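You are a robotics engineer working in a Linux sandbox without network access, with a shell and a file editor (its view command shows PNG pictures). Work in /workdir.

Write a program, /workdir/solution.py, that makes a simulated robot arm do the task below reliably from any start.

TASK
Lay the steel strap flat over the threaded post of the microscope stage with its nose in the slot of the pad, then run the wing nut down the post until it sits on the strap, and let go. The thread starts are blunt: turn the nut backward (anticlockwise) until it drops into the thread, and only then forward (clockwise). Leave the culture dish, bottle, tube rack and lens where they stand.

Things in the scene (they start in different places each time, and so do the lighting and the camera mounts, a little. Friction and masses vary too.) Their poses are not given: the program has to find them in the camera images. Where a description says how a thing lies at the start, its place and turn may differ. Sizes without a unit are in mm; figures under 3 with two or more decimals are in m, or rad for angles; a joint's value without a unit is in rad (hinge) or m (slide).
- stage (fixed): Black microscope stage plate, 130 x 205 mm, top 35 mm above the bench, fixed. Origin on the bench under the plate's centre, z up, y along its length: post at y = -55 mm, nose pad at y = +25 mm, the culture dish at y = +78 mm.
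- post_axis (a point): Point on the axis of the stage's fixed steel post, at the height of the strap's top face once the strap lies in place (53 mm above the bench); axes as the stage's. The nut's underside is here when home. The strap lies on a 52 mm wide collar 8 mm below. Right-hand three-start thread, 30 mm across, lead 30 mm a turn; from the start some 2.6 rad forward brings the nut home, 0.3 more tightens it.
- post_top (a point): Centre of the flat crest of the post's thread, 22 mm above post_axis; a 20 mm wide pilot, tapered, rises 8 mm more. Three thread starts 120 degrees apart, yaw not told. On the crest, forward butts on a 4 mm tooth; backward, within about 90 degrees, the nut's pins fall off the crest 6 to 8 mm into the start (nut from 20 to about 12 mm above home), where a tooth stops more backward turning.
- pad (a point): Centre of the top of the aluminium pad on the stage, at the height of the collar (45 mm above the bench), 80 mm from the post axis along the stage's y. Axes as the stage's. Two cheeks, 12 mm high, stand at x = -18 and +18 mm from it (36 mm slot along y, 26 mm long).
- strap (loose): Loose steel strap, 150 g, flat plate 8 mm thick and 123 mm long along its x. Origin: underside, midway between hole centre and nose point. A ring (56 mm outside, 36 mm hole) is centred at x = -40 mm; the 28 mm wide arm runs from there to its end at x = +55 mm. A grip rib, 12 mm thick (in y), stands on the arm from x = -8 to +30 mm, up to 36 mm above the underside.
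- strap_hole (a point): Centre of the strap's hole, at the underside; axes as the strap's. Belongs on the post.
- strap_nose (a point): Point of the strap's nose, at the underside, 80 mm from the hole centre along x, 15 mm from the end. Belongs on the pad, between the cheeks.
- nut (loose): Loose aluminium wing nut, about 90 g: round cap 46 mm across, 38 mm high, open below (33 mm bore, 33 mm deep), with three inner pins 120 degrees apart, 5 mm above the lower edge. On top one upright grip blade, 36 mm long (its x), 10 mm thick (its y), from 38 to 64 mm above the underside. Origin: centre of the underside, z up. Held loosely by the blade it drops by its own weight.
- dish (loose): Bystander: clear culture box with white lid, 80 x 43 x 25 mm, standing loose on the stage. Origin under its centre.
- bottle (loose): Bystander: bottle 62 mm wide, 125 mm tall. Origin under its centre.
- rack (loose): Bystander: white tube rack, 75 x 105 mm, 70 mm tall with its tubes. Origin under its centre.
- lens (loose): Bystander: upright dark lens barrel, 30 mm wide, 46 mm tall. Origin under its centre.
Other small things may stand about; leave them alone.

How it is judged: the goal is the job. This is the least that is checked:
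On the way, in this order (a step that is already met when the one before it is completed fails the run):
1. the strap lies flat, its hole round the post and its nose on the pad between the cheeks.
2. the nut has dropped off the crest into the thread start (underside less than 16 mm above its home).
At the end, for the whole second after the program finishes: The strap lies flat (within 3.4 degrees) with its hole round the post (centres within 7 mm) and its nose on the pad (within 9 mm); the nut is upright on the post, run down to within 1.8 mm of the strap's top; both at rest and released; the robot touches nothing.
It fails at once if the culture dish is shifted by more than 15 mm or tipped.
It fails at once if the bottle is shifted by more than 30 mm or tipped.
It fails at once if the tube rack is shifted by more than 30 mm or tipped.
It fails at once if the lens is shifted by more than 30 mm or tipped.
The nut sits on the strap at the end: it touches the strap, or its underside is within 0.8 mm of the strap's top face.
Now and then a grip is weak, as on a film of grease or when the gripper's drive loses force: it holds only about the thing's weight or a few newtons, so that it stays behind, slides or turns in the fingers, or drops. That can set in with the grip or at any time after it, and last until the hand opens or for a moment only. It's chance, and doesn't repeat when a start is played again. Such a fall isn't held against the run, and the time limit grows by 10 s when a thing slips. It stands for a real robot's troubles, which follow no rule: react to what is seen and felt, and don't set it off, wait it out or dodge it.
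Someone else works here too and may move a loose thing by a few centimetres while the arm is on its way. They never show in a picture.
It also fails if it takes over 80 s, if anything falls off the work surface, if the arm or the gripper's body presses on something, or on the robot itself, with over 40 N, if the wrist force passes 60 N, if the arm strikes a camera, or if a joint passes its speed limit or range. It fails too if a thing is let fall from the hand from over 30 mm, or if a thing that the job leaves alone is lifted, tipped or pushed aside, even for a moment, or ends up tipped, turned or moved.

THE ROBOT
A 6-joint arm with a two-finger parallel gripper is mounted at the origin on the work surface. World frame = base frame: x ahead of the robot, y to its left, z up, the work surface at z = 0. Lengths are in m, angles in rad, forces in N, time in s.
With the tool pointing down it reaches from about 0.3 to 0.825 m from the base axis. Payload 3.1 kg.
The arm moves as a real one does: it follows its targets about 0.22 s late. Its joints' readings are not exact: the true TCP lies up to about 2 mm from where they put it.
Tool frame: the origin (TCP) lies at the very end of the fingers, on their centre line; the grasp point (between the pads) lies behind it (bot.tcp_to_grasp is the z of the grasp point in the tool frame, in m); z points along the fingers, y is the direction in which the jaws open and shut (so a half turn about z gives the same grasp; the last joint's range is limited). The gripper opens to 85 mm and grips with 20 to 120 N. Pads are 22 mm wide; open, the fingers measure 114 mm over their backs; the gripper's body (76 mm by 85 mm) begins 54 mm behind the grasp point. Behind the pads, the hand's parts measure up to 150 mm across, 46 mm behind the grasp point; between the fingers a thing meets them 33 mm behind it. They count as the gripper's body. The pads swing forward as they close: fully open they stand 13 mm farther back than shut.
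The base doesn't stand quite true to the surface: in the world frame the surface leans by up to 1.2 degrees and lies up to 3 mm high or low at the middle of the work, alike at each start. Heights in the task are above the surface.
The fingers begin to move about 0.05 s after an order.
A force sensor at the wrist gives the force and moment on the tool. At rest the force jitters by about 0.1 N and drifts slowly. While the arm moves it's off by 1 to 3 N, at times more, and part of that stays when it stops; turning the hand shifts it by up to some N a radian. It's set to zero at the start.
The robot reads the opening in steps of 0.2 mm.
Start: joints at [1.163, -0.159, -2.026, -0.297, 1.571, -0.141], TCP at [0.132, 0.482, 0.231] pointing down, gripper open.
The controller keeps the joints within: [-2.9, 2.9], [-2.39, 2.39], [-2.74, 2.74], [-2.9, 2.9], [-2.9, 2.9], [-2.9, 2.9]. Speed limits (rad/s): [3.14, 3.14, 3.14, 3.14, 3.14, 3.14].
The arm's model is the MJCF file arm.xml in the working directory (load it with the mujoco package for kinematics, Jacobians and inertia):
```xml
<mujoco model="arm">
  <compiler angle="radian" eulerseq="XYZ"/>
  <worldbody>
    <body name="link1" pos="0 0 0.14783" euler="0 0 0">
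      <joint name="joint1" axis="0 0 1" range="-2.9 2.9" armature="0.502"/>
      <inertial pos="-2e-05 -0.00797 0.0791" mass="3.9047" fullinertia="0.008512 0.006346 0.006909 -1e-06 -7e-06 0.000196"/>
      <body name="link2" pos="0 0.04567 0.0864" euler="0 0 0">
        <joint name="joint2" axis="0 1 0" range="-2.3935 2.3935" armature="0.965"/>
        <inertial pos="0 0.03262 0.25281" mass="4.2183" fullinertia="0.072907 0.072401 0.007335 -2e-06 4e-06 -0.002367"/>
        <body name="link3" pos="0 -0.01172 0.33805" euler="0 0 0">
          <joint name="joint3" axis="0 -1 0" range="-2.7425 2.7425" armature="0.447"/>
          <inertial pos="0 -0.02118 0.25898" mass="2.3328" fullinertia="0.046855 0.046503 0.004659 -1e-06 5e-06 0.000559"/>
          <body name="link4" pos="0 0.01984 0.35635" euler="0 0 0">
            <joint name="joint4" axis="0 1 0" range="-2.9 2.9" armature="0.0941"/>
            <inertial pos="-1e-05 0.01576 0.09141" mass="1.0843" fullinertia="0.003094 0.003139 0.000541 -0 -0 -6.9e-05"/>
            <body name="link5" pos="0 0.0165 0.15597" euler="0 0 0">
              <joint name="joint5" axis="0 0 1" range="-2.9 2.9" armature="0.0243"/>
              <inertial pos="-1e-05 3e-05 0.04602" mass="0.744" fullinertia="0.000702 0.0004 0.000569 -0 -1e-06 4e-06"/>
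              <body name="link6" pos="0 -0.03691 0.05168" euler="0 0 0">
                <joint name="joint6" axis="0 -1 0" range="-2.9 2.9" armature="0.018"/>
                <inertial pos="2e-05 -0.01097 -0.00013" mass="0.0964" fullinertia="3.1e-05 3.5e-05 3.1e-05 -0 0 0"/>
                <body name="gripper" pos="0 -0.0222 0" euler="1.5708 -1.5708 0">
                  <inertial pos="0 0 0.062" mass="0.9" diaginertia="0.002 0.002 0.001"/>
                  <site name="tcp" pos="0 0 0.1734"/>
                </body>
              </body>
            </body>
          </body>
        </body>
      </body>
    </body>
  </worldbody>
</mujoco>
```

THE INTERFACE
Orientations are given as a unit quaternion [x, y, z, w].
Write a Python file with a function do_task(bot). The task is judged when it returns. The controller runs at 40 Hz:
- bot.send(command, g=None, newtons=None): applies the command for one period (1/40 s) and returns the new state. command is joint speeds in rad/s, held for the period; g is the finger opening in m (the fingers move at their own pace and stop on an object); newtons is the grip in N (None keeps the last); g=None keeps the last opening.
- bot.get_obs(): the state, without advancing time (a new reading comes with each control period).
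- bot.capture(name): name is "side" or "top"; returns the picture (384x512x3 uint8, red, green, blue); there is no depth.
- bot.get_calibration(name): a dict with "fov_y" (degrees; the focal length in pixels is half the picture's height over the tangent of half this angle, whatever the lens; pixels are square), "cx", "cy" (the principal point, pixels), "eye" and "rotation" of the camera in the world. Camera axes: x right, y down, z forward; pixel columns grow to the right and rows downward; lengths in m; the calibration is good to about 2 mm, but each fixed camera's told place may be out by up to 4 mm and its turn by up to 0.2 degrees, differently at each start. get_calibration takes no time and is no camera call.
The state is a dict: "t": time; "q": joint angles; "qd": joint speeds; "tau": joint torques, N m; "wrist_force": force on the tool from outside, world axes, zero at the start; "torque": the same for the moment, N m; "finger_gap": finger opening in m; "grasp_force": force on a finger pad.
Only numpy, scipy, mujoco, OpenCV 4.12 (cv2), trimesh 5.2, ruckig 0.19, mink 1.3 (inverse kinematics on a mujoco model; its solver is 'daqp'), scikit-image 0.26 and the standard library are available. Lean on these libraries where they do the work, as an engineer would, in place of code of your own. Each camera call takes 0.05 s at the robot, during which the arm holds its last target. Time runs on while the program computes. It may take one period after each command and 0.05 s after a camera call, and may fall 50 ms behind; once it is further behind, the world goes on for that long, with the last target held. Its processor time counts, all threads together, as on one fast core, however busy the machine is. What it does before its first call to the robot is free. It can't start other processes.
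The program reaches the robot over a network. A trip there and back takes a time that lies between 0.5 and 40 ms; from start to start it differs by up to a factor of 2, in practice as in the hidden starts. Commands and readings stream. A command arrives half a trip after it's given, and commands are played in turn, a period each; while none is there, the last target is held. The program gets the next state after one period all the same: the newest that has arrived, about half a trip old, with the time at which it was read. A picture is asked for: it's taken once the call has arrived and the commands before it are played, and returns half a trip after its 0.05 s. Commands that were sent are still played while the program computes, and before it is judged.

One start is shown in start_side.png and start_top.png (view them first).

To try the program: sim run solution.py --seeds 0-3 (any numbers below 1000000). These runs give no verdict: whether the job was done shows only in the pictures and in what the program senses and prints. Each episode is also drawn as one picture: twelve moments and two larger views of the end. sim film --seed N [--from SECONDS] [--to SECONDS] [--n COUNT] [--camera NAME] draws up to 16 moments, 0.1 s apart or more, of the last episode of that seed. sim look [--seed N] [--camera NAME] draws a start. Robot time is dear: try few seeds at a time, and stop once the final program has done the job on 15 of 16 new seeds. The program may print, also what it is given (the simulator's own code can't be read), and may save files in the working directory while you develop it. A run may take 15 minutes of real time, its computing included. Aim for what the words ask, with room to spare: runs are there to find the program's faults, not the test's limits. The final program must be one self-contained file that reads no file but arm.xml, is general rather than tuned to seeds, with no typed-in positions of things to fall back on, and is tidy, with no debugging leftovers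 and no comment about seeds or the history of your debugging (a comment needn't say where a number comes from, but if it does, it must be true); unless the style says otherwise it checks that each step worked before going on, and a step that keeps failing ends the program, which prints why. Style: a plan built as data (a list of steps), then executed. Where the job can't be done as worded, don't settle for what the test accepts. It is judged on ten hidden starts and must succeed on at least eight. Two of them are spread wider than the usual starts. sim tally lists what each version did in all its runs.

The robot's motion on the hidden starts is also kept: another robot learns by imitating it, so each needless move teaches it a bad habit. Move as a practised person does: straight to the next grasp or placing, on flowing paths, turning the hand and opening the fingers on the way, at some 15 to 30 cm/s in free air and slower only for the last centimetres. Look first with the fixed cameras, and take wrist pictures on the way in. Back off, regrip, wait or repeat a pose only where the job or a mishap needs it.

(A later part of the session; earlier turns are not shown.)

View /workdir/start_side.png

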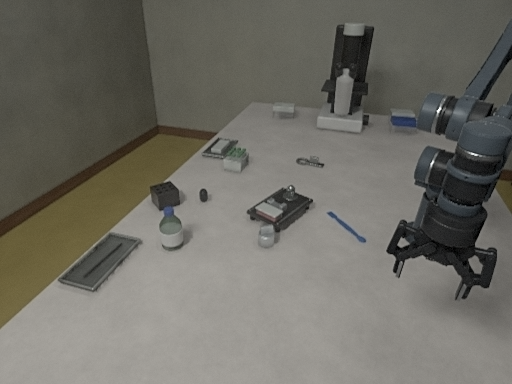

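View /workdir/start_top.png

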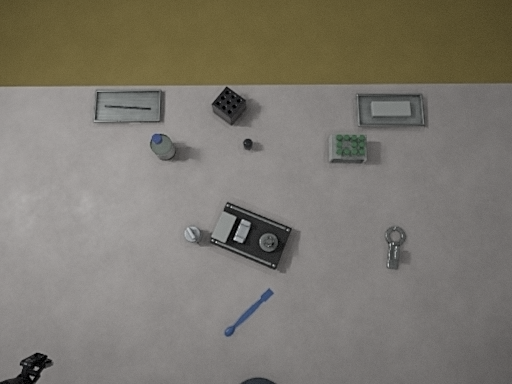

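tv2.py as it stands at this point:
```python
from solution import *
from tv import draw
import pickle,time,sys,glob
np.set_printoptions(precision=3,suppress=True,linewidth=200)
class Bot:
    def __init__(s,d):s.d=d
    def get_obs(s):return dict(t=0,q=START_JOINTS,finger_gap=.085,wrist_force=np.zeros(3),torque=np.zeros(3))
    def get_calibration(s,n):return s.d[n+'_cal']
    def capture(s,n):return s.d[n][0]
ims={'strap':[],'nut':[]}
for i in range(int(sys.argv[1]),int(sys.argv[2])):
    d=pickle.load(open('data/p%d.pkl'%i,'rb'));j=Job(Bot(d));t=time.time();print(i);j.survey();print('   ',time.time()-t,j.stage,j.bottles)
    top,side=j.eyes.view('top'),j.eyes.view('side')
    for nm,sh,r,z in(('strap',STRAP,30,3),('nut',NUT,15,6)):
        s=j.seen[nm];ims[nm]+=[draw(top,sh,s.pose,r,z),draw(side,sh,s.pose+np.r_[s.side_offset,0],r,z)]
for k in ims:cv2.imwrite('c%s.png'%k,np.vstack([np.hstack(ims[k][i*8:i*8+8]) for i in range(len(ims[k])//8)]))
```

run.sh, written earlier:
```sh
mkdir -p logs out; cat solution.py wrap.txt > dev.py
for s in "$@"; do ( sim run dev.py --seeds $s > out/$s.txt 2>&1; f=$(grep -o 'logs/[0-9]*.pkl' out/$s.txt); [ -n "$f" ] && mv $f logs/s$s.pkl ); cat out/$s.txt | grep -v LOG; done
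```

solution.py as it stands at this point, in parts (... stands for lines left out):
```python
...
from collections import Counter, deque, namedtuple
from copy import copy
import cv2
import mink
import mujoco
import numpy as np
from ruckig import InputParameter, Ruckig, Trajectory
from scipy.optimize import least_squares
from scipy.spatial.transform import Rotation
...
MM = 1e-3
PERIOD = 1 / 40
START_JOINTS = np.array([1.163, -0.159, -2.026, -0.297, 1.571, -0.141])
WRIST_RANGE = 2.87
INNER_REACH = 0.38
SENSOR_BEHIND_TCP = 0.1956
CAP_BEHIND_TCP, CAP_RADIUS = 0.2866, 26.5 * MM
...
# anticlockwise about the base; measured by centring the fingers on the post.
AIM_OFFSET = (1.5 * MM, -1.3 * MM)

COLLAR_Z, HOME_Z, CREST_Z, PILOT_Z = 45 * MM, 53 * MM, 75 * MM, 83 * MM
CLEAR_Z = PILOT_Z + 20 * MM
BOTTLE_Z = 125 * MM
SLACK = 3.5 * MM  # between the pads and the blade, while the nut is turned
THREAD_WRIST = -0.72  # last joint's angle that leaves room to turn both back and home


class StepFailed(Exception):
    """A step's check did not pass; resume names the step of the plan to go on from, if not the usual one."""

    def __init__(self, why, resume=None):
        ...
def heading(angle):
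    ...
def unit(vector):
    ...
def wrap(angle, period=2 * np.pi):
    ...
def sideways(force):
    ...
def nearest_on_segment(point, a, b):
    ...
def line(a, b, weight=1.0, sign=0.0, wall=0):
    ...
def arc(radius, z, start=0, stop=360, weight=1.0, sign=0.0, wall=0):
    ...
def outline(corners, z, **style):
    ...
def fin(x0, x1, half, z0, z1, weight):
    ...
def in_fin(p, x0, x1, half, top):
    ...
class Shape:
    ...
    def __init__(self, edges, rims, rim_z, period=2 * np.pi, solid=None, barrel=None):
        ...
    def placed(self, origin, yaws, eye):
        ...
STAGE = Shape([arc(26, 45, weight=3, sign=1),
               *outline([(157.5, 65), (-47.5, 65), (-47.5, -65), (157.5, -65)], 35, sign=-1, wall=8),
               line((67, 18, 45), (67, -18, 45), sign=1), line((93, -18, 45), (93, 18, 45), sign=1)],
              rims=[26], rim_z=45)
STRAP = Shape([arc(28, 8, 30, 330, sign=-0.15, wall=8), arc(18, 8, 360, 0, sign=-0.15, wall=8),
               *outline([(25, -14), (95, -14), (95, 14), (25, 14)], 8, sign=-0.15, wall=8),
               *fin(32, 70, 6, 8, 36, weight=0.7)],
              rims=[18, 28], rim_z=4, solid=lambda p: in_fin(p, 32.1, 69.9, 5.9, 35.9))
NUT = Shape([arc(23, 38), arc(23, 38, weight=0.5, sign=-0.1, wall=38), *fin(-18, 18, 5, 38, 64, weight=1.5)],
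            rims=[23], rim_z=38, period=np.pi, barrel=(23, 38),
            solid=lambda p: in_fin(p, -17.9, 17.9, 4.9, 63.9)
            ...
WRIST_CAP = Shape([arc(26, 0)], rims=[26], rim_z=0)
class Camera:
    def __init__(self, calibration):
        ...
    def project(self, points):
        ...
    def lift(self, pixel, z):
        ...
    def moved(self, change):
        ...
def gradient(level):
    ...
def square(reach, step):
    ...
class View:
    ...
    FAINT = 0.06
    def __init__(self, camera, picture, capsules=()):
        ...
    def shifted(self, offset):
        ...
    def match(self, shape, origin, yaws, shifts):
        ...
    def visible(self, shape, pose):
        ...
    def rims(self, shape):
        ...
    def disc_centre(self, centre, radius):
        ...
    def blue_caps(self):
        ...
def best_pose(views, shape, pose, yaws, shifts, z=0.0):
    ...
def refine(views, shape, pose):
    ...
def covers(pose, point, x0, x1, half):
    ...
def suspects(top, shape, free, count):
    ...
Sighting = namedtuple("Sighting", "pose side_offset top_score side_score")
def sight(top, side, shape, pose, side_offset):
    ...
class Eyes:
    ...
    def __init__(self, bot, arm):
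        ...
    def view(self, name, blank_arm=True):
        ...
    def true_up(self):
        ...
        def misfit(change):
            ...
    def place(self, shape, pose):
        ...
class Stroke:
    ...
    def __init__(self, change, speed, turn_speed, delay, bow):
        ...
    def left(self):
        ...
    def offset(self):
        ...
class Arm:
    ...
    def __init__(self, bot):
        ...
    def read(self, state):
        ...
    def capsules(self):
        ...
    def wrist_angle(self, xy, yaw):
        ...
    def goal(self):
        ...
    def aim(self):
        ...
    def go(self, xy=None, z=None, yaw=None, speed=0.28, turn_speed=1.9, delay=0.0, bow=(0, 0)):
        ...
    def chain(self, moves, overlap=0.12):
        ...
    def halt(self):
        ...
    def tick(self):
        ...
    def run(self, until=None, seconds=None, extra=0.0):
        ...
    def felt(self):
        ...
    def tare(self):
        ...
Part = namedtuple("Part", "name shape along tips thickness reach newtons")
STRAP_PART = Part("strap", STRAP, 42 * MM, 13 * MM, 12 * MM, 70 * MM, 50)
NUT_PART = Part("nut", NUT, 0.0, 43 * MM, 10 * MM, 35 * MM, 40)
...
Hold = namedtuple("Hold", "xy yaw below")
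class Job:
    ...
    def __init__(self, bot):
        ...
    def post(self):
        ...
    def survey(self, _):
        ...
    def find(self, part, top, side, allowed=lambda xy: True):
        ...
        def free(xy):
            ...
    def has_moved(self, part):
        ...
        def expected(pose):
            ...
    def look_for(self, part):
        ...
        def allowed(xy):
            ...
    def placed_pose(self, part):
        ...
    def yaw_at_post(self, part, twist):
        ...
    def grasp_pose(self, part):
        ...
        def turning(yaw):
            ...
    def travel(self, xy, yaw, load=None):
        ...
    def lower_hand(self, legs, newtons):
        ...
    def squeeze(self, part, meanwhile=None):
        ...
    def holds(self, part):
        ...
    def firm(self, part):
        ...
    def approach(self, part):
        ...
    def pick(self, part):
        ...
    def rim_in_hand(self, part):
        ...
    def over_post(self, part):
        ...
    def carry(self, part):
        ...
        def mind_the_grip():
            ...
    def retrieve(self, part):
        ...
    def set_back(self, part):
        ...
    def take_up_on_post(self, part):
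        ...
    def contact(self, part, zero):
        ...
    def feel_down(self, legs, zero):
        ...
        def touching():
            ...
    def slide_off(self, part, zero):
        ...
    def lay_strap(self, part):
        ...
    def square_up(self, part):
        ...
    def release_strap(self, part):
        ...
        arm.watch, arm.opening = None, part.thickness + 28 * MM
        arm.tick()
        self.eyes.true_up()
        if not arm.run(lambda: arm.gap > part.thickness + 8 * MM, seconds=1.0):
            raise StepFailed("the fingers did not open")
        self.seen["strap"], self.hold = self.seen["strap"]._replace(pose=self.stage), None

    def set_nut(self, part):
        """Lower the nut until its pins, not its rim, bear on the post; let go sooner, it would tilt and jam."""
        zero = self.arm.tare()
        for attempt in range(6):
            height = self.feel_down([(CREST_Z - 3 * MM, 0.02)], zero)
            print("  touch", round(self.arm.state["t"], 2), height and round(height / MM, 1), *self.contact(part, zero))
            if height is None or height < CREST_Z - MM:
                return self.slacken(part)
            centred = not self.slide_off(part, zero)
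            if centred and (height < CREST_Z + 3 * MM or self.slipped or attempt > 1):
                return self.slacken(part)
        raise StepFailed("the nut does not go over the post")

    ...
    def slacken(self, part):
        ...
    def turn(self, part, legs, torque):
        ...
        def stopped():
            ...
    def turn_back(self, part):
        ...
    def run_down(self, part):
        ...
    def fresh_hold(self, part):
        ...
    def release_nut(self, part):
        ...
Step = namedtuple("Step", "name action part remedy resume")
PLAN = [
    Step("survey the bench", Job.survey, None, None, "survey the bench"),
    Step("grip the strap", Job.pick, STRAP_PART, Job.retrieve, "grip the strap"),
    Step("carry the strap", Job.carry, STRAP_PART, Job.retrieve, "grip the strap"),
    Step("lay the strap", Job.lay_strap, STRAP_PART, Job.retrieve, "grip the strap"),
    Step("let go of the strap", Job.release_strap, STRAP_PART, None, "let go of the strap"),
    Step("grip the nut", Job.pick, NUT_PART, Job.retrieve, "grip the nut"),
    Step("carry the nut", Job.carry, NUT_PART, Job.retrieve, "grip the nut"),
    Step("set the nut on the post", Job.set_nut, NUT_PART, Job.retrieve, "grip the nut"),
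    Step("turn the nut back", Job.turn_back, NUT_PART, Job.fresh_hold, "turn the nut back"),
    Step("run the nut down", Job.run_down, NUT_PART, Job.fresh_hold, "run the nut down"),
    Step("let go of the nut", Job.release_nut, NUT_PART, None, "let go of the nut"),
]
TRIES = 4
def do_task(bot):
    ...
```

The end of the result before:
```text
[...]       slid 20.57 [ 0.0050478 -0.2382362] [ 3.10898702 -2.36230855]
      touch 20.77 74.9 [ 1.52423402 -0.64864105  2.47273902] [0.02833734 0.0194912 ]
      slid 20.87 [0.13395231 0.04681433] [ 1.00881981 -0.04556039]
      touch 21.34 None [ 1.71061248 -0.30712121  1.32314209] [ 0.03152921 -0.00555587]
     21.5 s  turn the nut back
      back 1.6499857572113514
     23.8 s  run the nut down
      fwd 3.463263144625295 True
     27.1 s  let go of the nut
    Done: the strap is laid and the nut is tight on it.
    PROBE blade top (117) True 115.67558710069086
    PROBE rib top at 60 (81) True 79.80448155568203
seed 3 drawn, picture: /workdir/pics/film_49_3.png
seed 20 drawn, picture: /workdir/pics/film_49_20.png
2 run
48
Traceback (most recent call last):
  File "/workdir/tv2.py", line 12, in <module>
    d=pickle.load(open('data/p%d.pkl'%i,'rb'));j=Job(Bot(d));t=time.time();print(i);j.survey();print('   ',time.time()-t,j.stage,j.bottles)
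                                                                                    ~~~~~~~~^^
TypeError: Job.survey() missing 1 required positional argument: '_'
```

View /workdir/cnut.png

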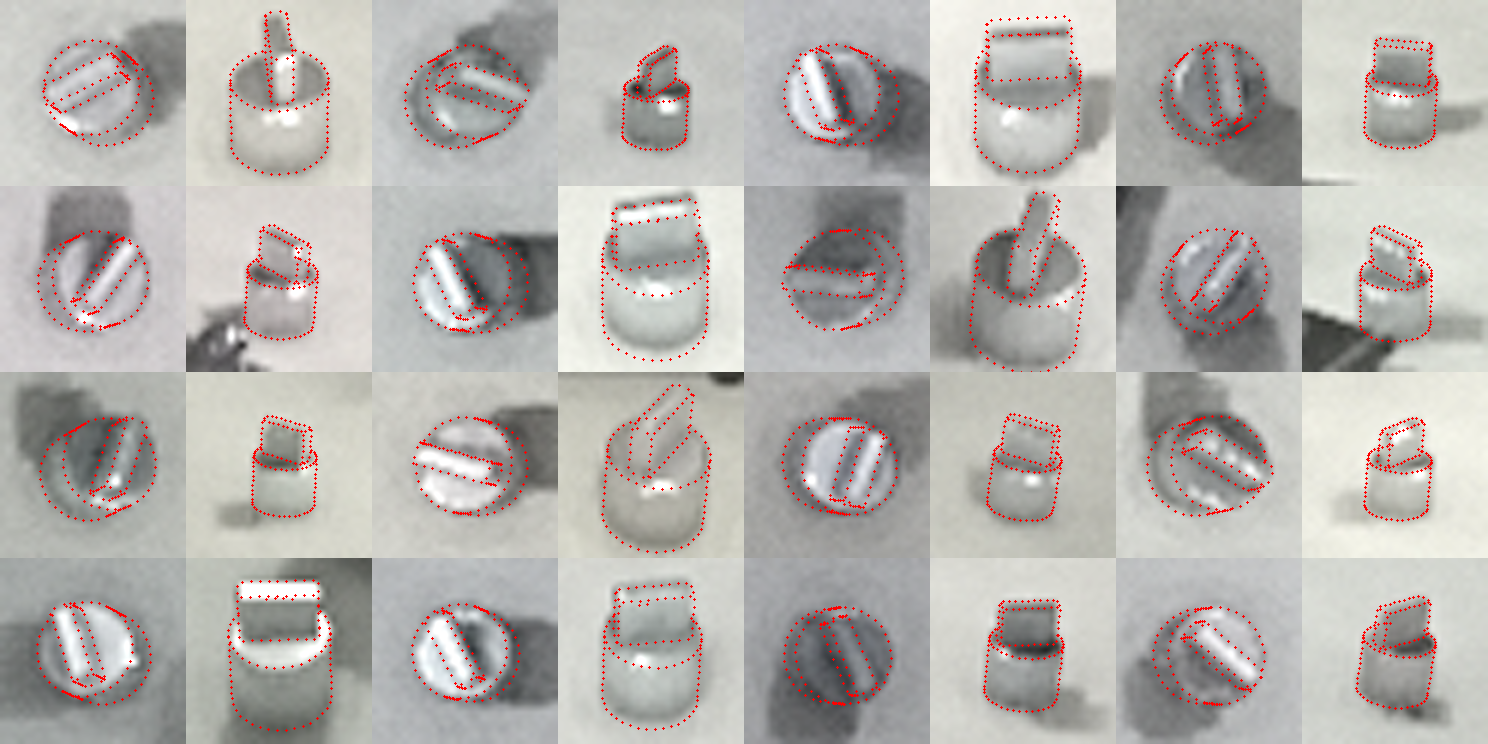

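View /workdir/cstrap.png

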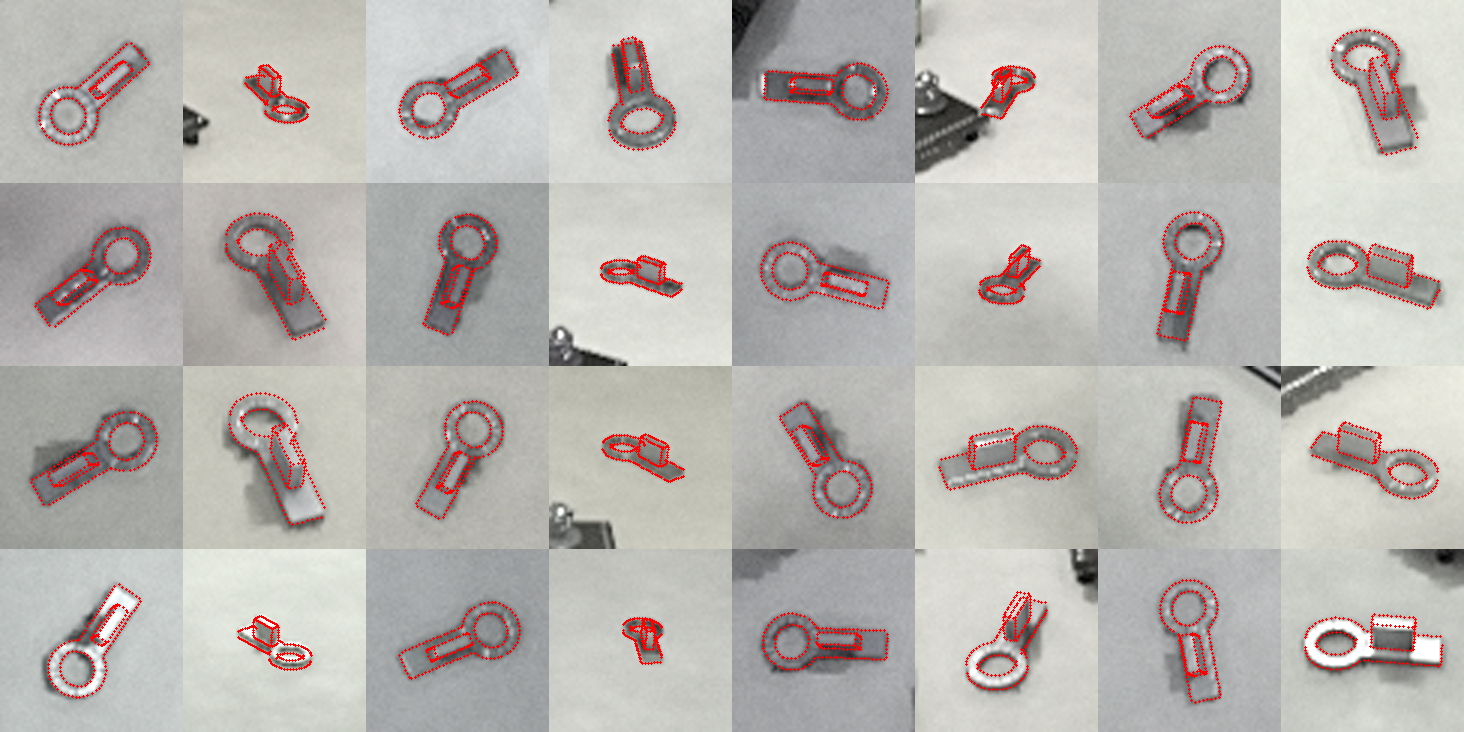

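```bash
cd /workdir; python - <<'E'
s=open('solution.py').read()
def rep(a,b,n=1):
    global s
    assert s.count(a)==n,(a,s.count(a)); s=s.replace(a,b)
def cut(a,b,new):
    global s
    i=s.index(a);j=s.index(b,i);s=s[:i]+new+s[j:]
rep("THREAD_WRIST = -0.72","THREAD_WRIST = -0.55")
cut("            on_pins = ","                break\n","            if opposed > 4 or (part is NUT_PART and self.on_pins(force, point)):\n")
cut("    def set_nut(","    # Turning",'''    def on_pins(self, force, point):
        """Whether the nut bears on its pins, which lie inside its rim and reach the teeth later."""
        low = self.arm.tcp[2] - self.hold.below < CREST_Z + 2.3 * MM
        return force[2] > 4 and np.hypot(*point) < (15 * MM if low else 8 * MM if self.slipped else 0)

    def turn_off_teeth(self, zero):
        """Turn the firmly held nut backward, from the tops of the teeth to over the crest."""
        arm = self.arm
        arm.go(z=arm.goal[2] + 1.5 * MM)
        arm.go(yaw=arm.goal[3] + 0.6, turn_speed=1.0, delay=0.1)
        if arm.run(lambda: zero[5] - arm.felt()[5] > 0.3, extra=0.2):
            arm.halt()
            arm.base[3] = arm.yaw - 0.05
        arm.run(seconds=0.1)
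        zero[[0, 1, 3, 4]] = arm.felt()[[0, 1, 3, 4]]

    def set_nut(self, part):
        """Lower the nut until it is below the teeth, then slacken it; slackened on them, it could tilt and jam."""
        zero, turns = self.arm.tare(), 0
        for _ in range(7):
            height = self.feel_down([(CREST_Z - 3 * MM, 0.02)], zero)
            print("  touch", round(self.arm.state["t"], 2), height and round(height / MM, 1), *self.contact(part, zero))
            if height is None or height < CREST_Z - 0.5 * MM:
                return self.slacken(part)
            if not self.slide_off(part, zero):
                if self.slipped or turns == 2:
                    return self.slacken(part)
                self.turn_off_teeth(zero)
                turns += 1
        raise StepFailed("the nut does not go over the post")

''')
open('solution.py','w').write(s)
E
sed -i 's/j.survey()/j.survey(None)/' tv2.py; OMP_NUM_THREADS=1 python tv2.py 16 48 | grep find | sed 's/np.float32//g; s/array//g;s/Sighting//' | cut -c1-130 | sort -s -k2,2; bash run.sh 3 15 2
```

View /workdir/cnut.png

View /workdir/cstrap.png

```text
  find nut (pose=([0.409, 0.26 , 0.281]), side_offset=([ 0.   , -0.004]), top_score=(0.29337904), side_score=(0.37375006))
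  find nut (pose=([ 0.548, -0.217,  1.131]), side_offset=([0.005, 0.012]), top_score=(0.4307958), side_score=(0.30551356))
  find nut (pose=([ 0.397, -0.379,  0.544]), side_offset=([ 0.001, -0.007]), top_score=(0.4757625), side_score=(0.31241348))
  find nut (pose=([ 0.514, -0.31 ,  0.1  ]), side_offset=([-0.003, -0.005]), top_score=(0.4908044), side_score=(0.3797673))
  find nut (pose=([0.598, 0.344, 0.788]), side_offset=([-0.001,  0.008]), top_score=(0.4701842), side_score=(0.37194085))
  find nut (pose=([0.476, 0.417, 3.188]), side_offset=([0.001, 0.005]), top_score=(0.4154067), side_score=(0.3599708))
  find nut (pose=([ 0.449, -0.379,  2.25 ]), side_offset=([-0.   ,  0.006]), top_score=(0.3962925), side_score=(0.30916366))
  find nut (pose=([0.403, 0.233, 1.954]), side_offset=([-0.009, -0.008]), top_score=(0.37018755), side_score=(0.38130003))
  find nut (pose=([0.396, 0.276, 0.867]), side_offset=([-0.001,  0.006]), top_score=(0.4105537), side_score=(0.2688015))
  find nut (pose=([0.436, 0.367, 2.531]), side_offset=([0.004, 0.007]), top_score=(0.43005392), side_score=(0.33369368))
  find nut (pose=([ 0.591, -0.359,  1.482]), side_offset=([ 0.016, -0.009]), top_score=(0.54810125), side_score=(0.26270804))
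  find nut (pose=([0.501, 0.354, 2.625]), side_offset=([-0.   ,  0.015]), top_score=(0.45748478), side_score=(0.34763727))
  find nut (pose=([ 0.428, -0.313,  1.509]), side_offset=([ 0.001, -0.004]), top_score=(0.33581564), side_score=(0.31813115))
  find nut (pose=([0.492, 0.378, 1.208]), side_offset=([-0.002, -0.007]), top_score=(0.35912305), side_score=(0.34919643))
  find nut (pose=([0.398, 0.304, 2.303]), side_offset=([ 0.001, -0.   ]), top_score=(0.34047693), side_score=(0.39608723))
  find nut (pose=([0.4  , 0.249, 3.155]), side_offset=([-0.001, -0.003]), top_score=(0.37477565), side_score=(0.22476217))
  find nut (pose=([ 0.642, -0.301,  0.342]), side_offset=([0.001, 0.002]), top_score=(0.38482714), side_score=(0.34228545))
  find nut (pose=([0.506, 0.278, 0.692]), side_offset=([-0.002, -0.   ]), top_score=(0.41481295), side_score=(0.4066255))
  find nut (pose=([ 0.386, -0.347,  1.081]), side_offset=([ 0.003, -0.001]), top_score=(0.47488657), side_score=(0.35274258))
  find nut (pose=([ 0.424, -0.323,  2.2  ]), side_offset=([-0.002,  0.011]), top_score=(0.37868607), side_score=(0.26902565))
  find nut (pose=([ 0.591, -0.297,  1.027]), side_offset=([0.005, 0.011]), top_score=(0.39816576), side_score=(0.26087153))
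  find nut (pose=([0.458, 0.349, 2.208]), side_offset=([0.007, 0.01 ]), top_score=(0.3216912), side_score=(0.31144732))
  find nut (pose=([ 0.484, -0.254,  1.182]), side_offset=([-0.003, -0.005]), top_score=(0.38959873), side_score=(0.2909843))
  find nut (pose=([0.45 , 0.255, 2.94 ]), side_offset=([ 0.004, -0.   ]), top_score=(0.42340723), side_score=(0.25466317))
  find nut (pose=([0.49 , 0.2  , 1.847]), side_offset=([-0.013,  0.009]), top_score=(0.3268038), side_score=(0.42721832))
  find nut (pose=([0.441, 0.321, 1.188]), side_offset=([-0.   ,  0.003]), top_score=(0.3868923), side_score=(0.3520361))
  find nut (pose=([ 0.524, -0.437,  2.529]), side_offset=([-0.002, -0.006]), top_score=(0.22665371), side_score=(0.30848768))
  find nut (pose=([ 0.526, -0.271,  1.53 ]), side_offset=([-0.003, -0.003]), top_score=(0.3721547), side_score=(0.36144596))
  find nut (pose=([0.647, 0.216, 2.382]), side_offset=([0.001, 0.006]), top_score=(0.43813825), side_score=(0.2996571))
  find nut (pose=([0.48 , 0.321, 1.992]), side_offset=([-0.,  0.]), top_score=(0.4171291), side_score=(0.36533165))
  find nut (pose=([0.612, 0.253, 1.69 ]), side_offset=([ 0.001, -0.004]), top_score=(0.39690566), side_score=(0.38721174))
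  find nut (pose=([ 0.472, -0.415,  2.854]), side_offset=([0.001, 0.001]), top_score=(0.3717587), side_score=(0.3698526))
  find strap (pose=([ 0.485, -0.183,  4.686]), side_offset=([ 0.   , -0.001]), top_score=(0.44044057), side_score=(0.41969877))
  find strap (pose=([0.411, 0.414, 6.088]), side_offset=([0.004, 0.006]), top_score=(0.44187784), side_score=(0.4910154))
  find strap (pose=([0.488, 0.279, 4.336]), side_offset=([-0.001, -0.   ]), top_score=(0.4703333), side_score=(0.41605687))
  find strap (pose=([0.535, 0.375, 5.271]), side_offset=([-0.002, -0.007]), top_score=(0.4614843), side_score=(0.54300964))
  find strap (pose=([ 0.531, -0.305,  1.849]), side_offset=([0.003, 0.002]), top_score=(0.49178043), side_score=(0.39283705))
  find strap (pose=([ 0.344, -0.37 ,  5.991]), side_offset=([ 0.001, -0.003]), top_score=(0.565287), side_score=(0.51120305))
  find strap (pose=([0.351, 0.321, 5.4  ]), side_offset=([-0.001,  0.011]), top_score=(0.41436487), side_score=(0.46319485))
  find strap (pose=([ 0.497, -0.406,  1.057]), side_offset=([-0.008, -0.005]), top_score=(0.49212828), side_score=(0.46418774))
  find strap (pose=([ 0.369, -0.411,  0.842]), side_offset=([0.   , 0.014]), top_score=(0.47838104), side_score=(0.44062406))
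  find strap (pose=([ 0.582, -0.389,  2.749]), side_offset=([0.007, 0.014]), top_score=(0.50417894), side_score=(0.4079339))
  find strap (pose=([0.432, 0.372, 3.639]), side_offset=([ 0.014, -0.01 ]), top_score=(0.52445436), side_score=(0.6367935))
  find strap (pose=([ 0.405, -0.239,  5.317]), side_offset=([0.001, 0.019]), top_score=(0.4302427), side_score=(0.43657327))
  find strap (pose=([0.523, 0.164, 0.853]), side_offset=([-0.002, -0.001]), top_score=(0.35960442), side_score=(0.46410784))
  find strap (pose=([ 0.599, -0.301,  3.379]), side_offset=([-0.004, -0.008]), top_score=(0.43073082), side_score=(0.4485758))
  find strap (pose=([ 0.446, -0.474,  2.736]), side_offset=([0.001, 0.005]), top_score=(0.40974474), side_score=(0.3827973))
  find strap (pose=([ 0.464, -0.346,  5.686]), side_offset=([0.002, 0.005]), top_score=(0.46879387), side_score=(0.437665))
  find strap (pose=([0.447, 0.355, 0.527]), side_offset=([ 0.002, -0.003]), top_score=(0.50256), side_score=(0.5375247))
  find strap (pose=([ 0.449, -0.247,  2.963]), side_offset=([-0.005,  0.008]), top_score=(0.47055864), side_score=(0.41280073))
  find strap (pose=([0.555, 0.315, 4.222]), side_offset=([ 0.006, -0.005]), top_score=(0.45047867), side_score=(0.5472063))
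  find strap (pose=([0.43 , 0.369, 4.921]), side_offset=([-0.   ,  0.002]), top_score=(0.49003744), side_score=(0.4232403))
  find strap (pose=([0.403, 0.154, 1.387]), side_offset=([0.002, 0.01 ]), top_score=(0.46514034), side_score=(0.4508425))
  find strap (pose=([ 0.493, -0.275,  0.641]), side_offset=([0.011, 0.016]), top_score=(0.4785219), side_score=(0.52722347))
  find strap (pose=([0.522, 0.145, 1.038]), side_offset=([-0.005, -0.009]), top_score=(0.41165704), side_score=(0.46923348))
  find strap (pose=([ 0.503, -0.175,  6.118]), side_offset=([ 0.007, -0.004]), top_score=(0.37495872), side_score=(0.48916063))
  find strap (pose=([ 0.636, -0.262,  3.028]), side_offset=([-0.011,  0.015]), top_score=(0.50907415), side_score=(0.45301378))
  find strap (pose=([ 0.4  , -0.258,  4.534]), side_offset=([-0.002,  0.   ]), top_score=(0.4417043), side_score=(0.3702685))
  find strap (pose=([0.434, 0.456, 4.672]), side_offset=([ 0.001, -0.   ]), top_score=(0.5739823), side_score=(0.4850554))
  find strap (pose=([0.439, 0.385, 6.097]), side_offset=([ 0.   , -0.008]), top_score=(0.42024726), side_score=(0.418655))
  find strap (pose=([ 0.484, -0.222,  3.554]), side_offset=([0.005, 0.01 ]), top_score=(0.46758825), side_score=(0.4661053))
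  find strap (pose=([ 0.405, -0.203,  5.841]), side_offset=([ 0.002, -0.002]), top_score=(0.45667458), side_score=(0.4258539))
  find strap (pose=([ 0.431, -0.237,  2.265]), side_offset=([-0.002, -0.005]), top_score=(0.40978923), side_score=(0.41773948))
  find strap (pose=([0.481, 0.295, 2.662]), side_offset=([0.003, 0.005]), top_score=(0.4593982), side_score=(0.45298108))
seed 3: ran (28.87 s, 0.33 s of it while the program computed)
  peaks (forces smoothed over 0.04 s; joint_speed as a share of its limit): {'wrist_N': 9.99, 'joint_speed': 0.5}; upsets: ['strap was moved 25 mm at 1.4 s']
      0.2 s  grip the strap
      relook 2.54 0.104229406 0.40626287 0.46499193 1.0
      moved [-0.0125  0.0211 -0.0504] 0.12545392 0.67003 0.6335345107919609 [np.float64(1.0), np.float64(0.43790495272097624)]
      relook 3.52 0.38963926 0.38963926 0.4714983 0.8644467180742682
      4.8 s  carry the strap
      trim [0.3185 0.3958] [-1.3983  0.2632  2.9488]
      7.9 s  lay the strap
      touch 10.23 43.1 [-1.351   0.0881  7.2811] [-0.0228  0.0126]
     10.2 s  let go of the strap
     10.4 s  grip the nut
      relook 12.38 0.3396508 0.3396508 0.3420262 1.0
     13.7 s  carry the nut
      trim [-0.0101  0.0233] [ 0.5559 -0.4425  4.6253]
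     16.1 s  set the nut on the post
      touch 17.08 76.7 [-1.2909  0.3435  7.2454] [-0.0102 -0.0075]
      stuck 17.08 [0. 0.] [-1.2913  0.2053] [-1.2909  0.3435  7.2454] [-10.2154  -7.5236]
      touch 19.21 75.3 [-5.4643  0.3427  6.1137] [-0.0086  0.0131]
      slid 19.96 [-2.1678  1.6586] [-4.2362  6.3615]
      touch 20.48 None [-0.0371 -0.0798 -0.0245] [-0.0085 -0.0059]
     20.7 s  turn the nut back
      back 1.5702334907404636
     22.9 s  run the nut down
      fwd 3.520852218705485 True
     26.3 s  let go of the nut
    Done: the strap is laid and the nut is tight on it.
seed 15: ran (30.71 s, 0.23 s of it while the program computed)
  peaks (forces smoothed over 0.04 s; joint_speed as a share of its limit): {'wrist_N': 9.68, 'joint_speed': 0.5}
      0.2 s  grip the strap
      relook 2.84 0.56756926 0.56756926 0.6037749 1.0
      4.2 s  carry the strap
      trim [-0.737  -0.3465] [-0.0612  2.7127  4.9401]
      6.9 s  lay the strap
      touch 9.09 44.8 [-0.8282  0.1863  6.2982] [-0.0169  0.0218]
      9.1 s  let go of the strap
      9.2 s  grip the nut
      relook 11.57 0.3191713 0.3110724 0.33863503 1.0
     12.9 s  carry the nut
    'carry the nut' failed: the grip on the nut gave way
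     14.2 s  grip the nut
     14.9 s  carry the nut
      trim [-0.0052 -0.0194] [-2.1237  0.7469  1.847 ]
     17.8 s  set the nut on the post
      touch 18.85 76.6 [-1.6184  0.1332  7.1976] [ 0.0121 -0.0075]
      stuck 18.85 [0. 0.] [-1.4361  0.182 ] [-1.6184  0.1332  7.1976] [12.0845 -7.4578]
      touch 20.9 76.1 [-8.7533  2.8559  6.6962] [-0.0109  0.0126]
      slid 21.5 [-3.3473  0.5757] [-6.2831  2.5065]
      touch 22.05 74.8 [ 0.0473 -0.1902  1.7507] [0.0136 0.0123]
      slid 22.07 [-0.0234 -0.0208] [-0.002   0.2124]
      touch 22.6 72.7 [ 0.4987 -0.0786  4.8783] [-0.0148  0.0152]
     22.8 s  turn the nut back
      back 1.297390876394535
     24.7 s  run the nut down
      fwd 3.548816954610572 True
     28.1 s  let go of the nut
    Done: the strap is laid and the nut is tight on it.
seed 2: ran (27.39 s, 0.35 s of it while the program computed)
  peaks (forces smoothed over 0.04 s; joint_speed as a share of its limit): {'wrist_N': 10.16, 'joint_speed': 0.5}; upsets: ['strap was moved 19 mm at 3.3 s']
      0.1 s  grip the strap
      relook 4.21 0.08865698 0.3563589 0.41946316 1.0
      moved [ 0.016  -0.0081 -0.0107] 0.08072129 0.46726984 0.5130812090981012 [np.float64(1.0), np.float64(0.18267479049712193)]
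      relook 5.09 0.38213786 0.38213786 0.37580884 1.0
      6.3 s  carry the strap
      trim [-0.3415  0.0097] [-1.7735  2.2707  2.3896]
      8.6 s  lay the strap
      touch 10.8 44.9 [-1.0631  0.1661  5.8088] [-0.0009  0.0423]
     10.8 s  let go of the strap
     10.9 s  grip the nut
      relook 13.51 0.36641416 0.36641416 0.35691464 1.0
     14.8 s  carry the nut
      trim [-0.0424 -0.0497] [-1.1081  0.4896  2.9985]
     17.9 s  set the nut on the post
      touch 19.12 None [ 0.1733 -0.3897  1.514 ] [0.0342 0.0127]
     19.3 s  turn the nut back
      back 1.4700345180892929
     21.4 s  run the nut down
      fwd 3.5429049069933285 True
     24.8 s  let go of the nut
    Done: the strap is laid and the nut is tight on it.
```

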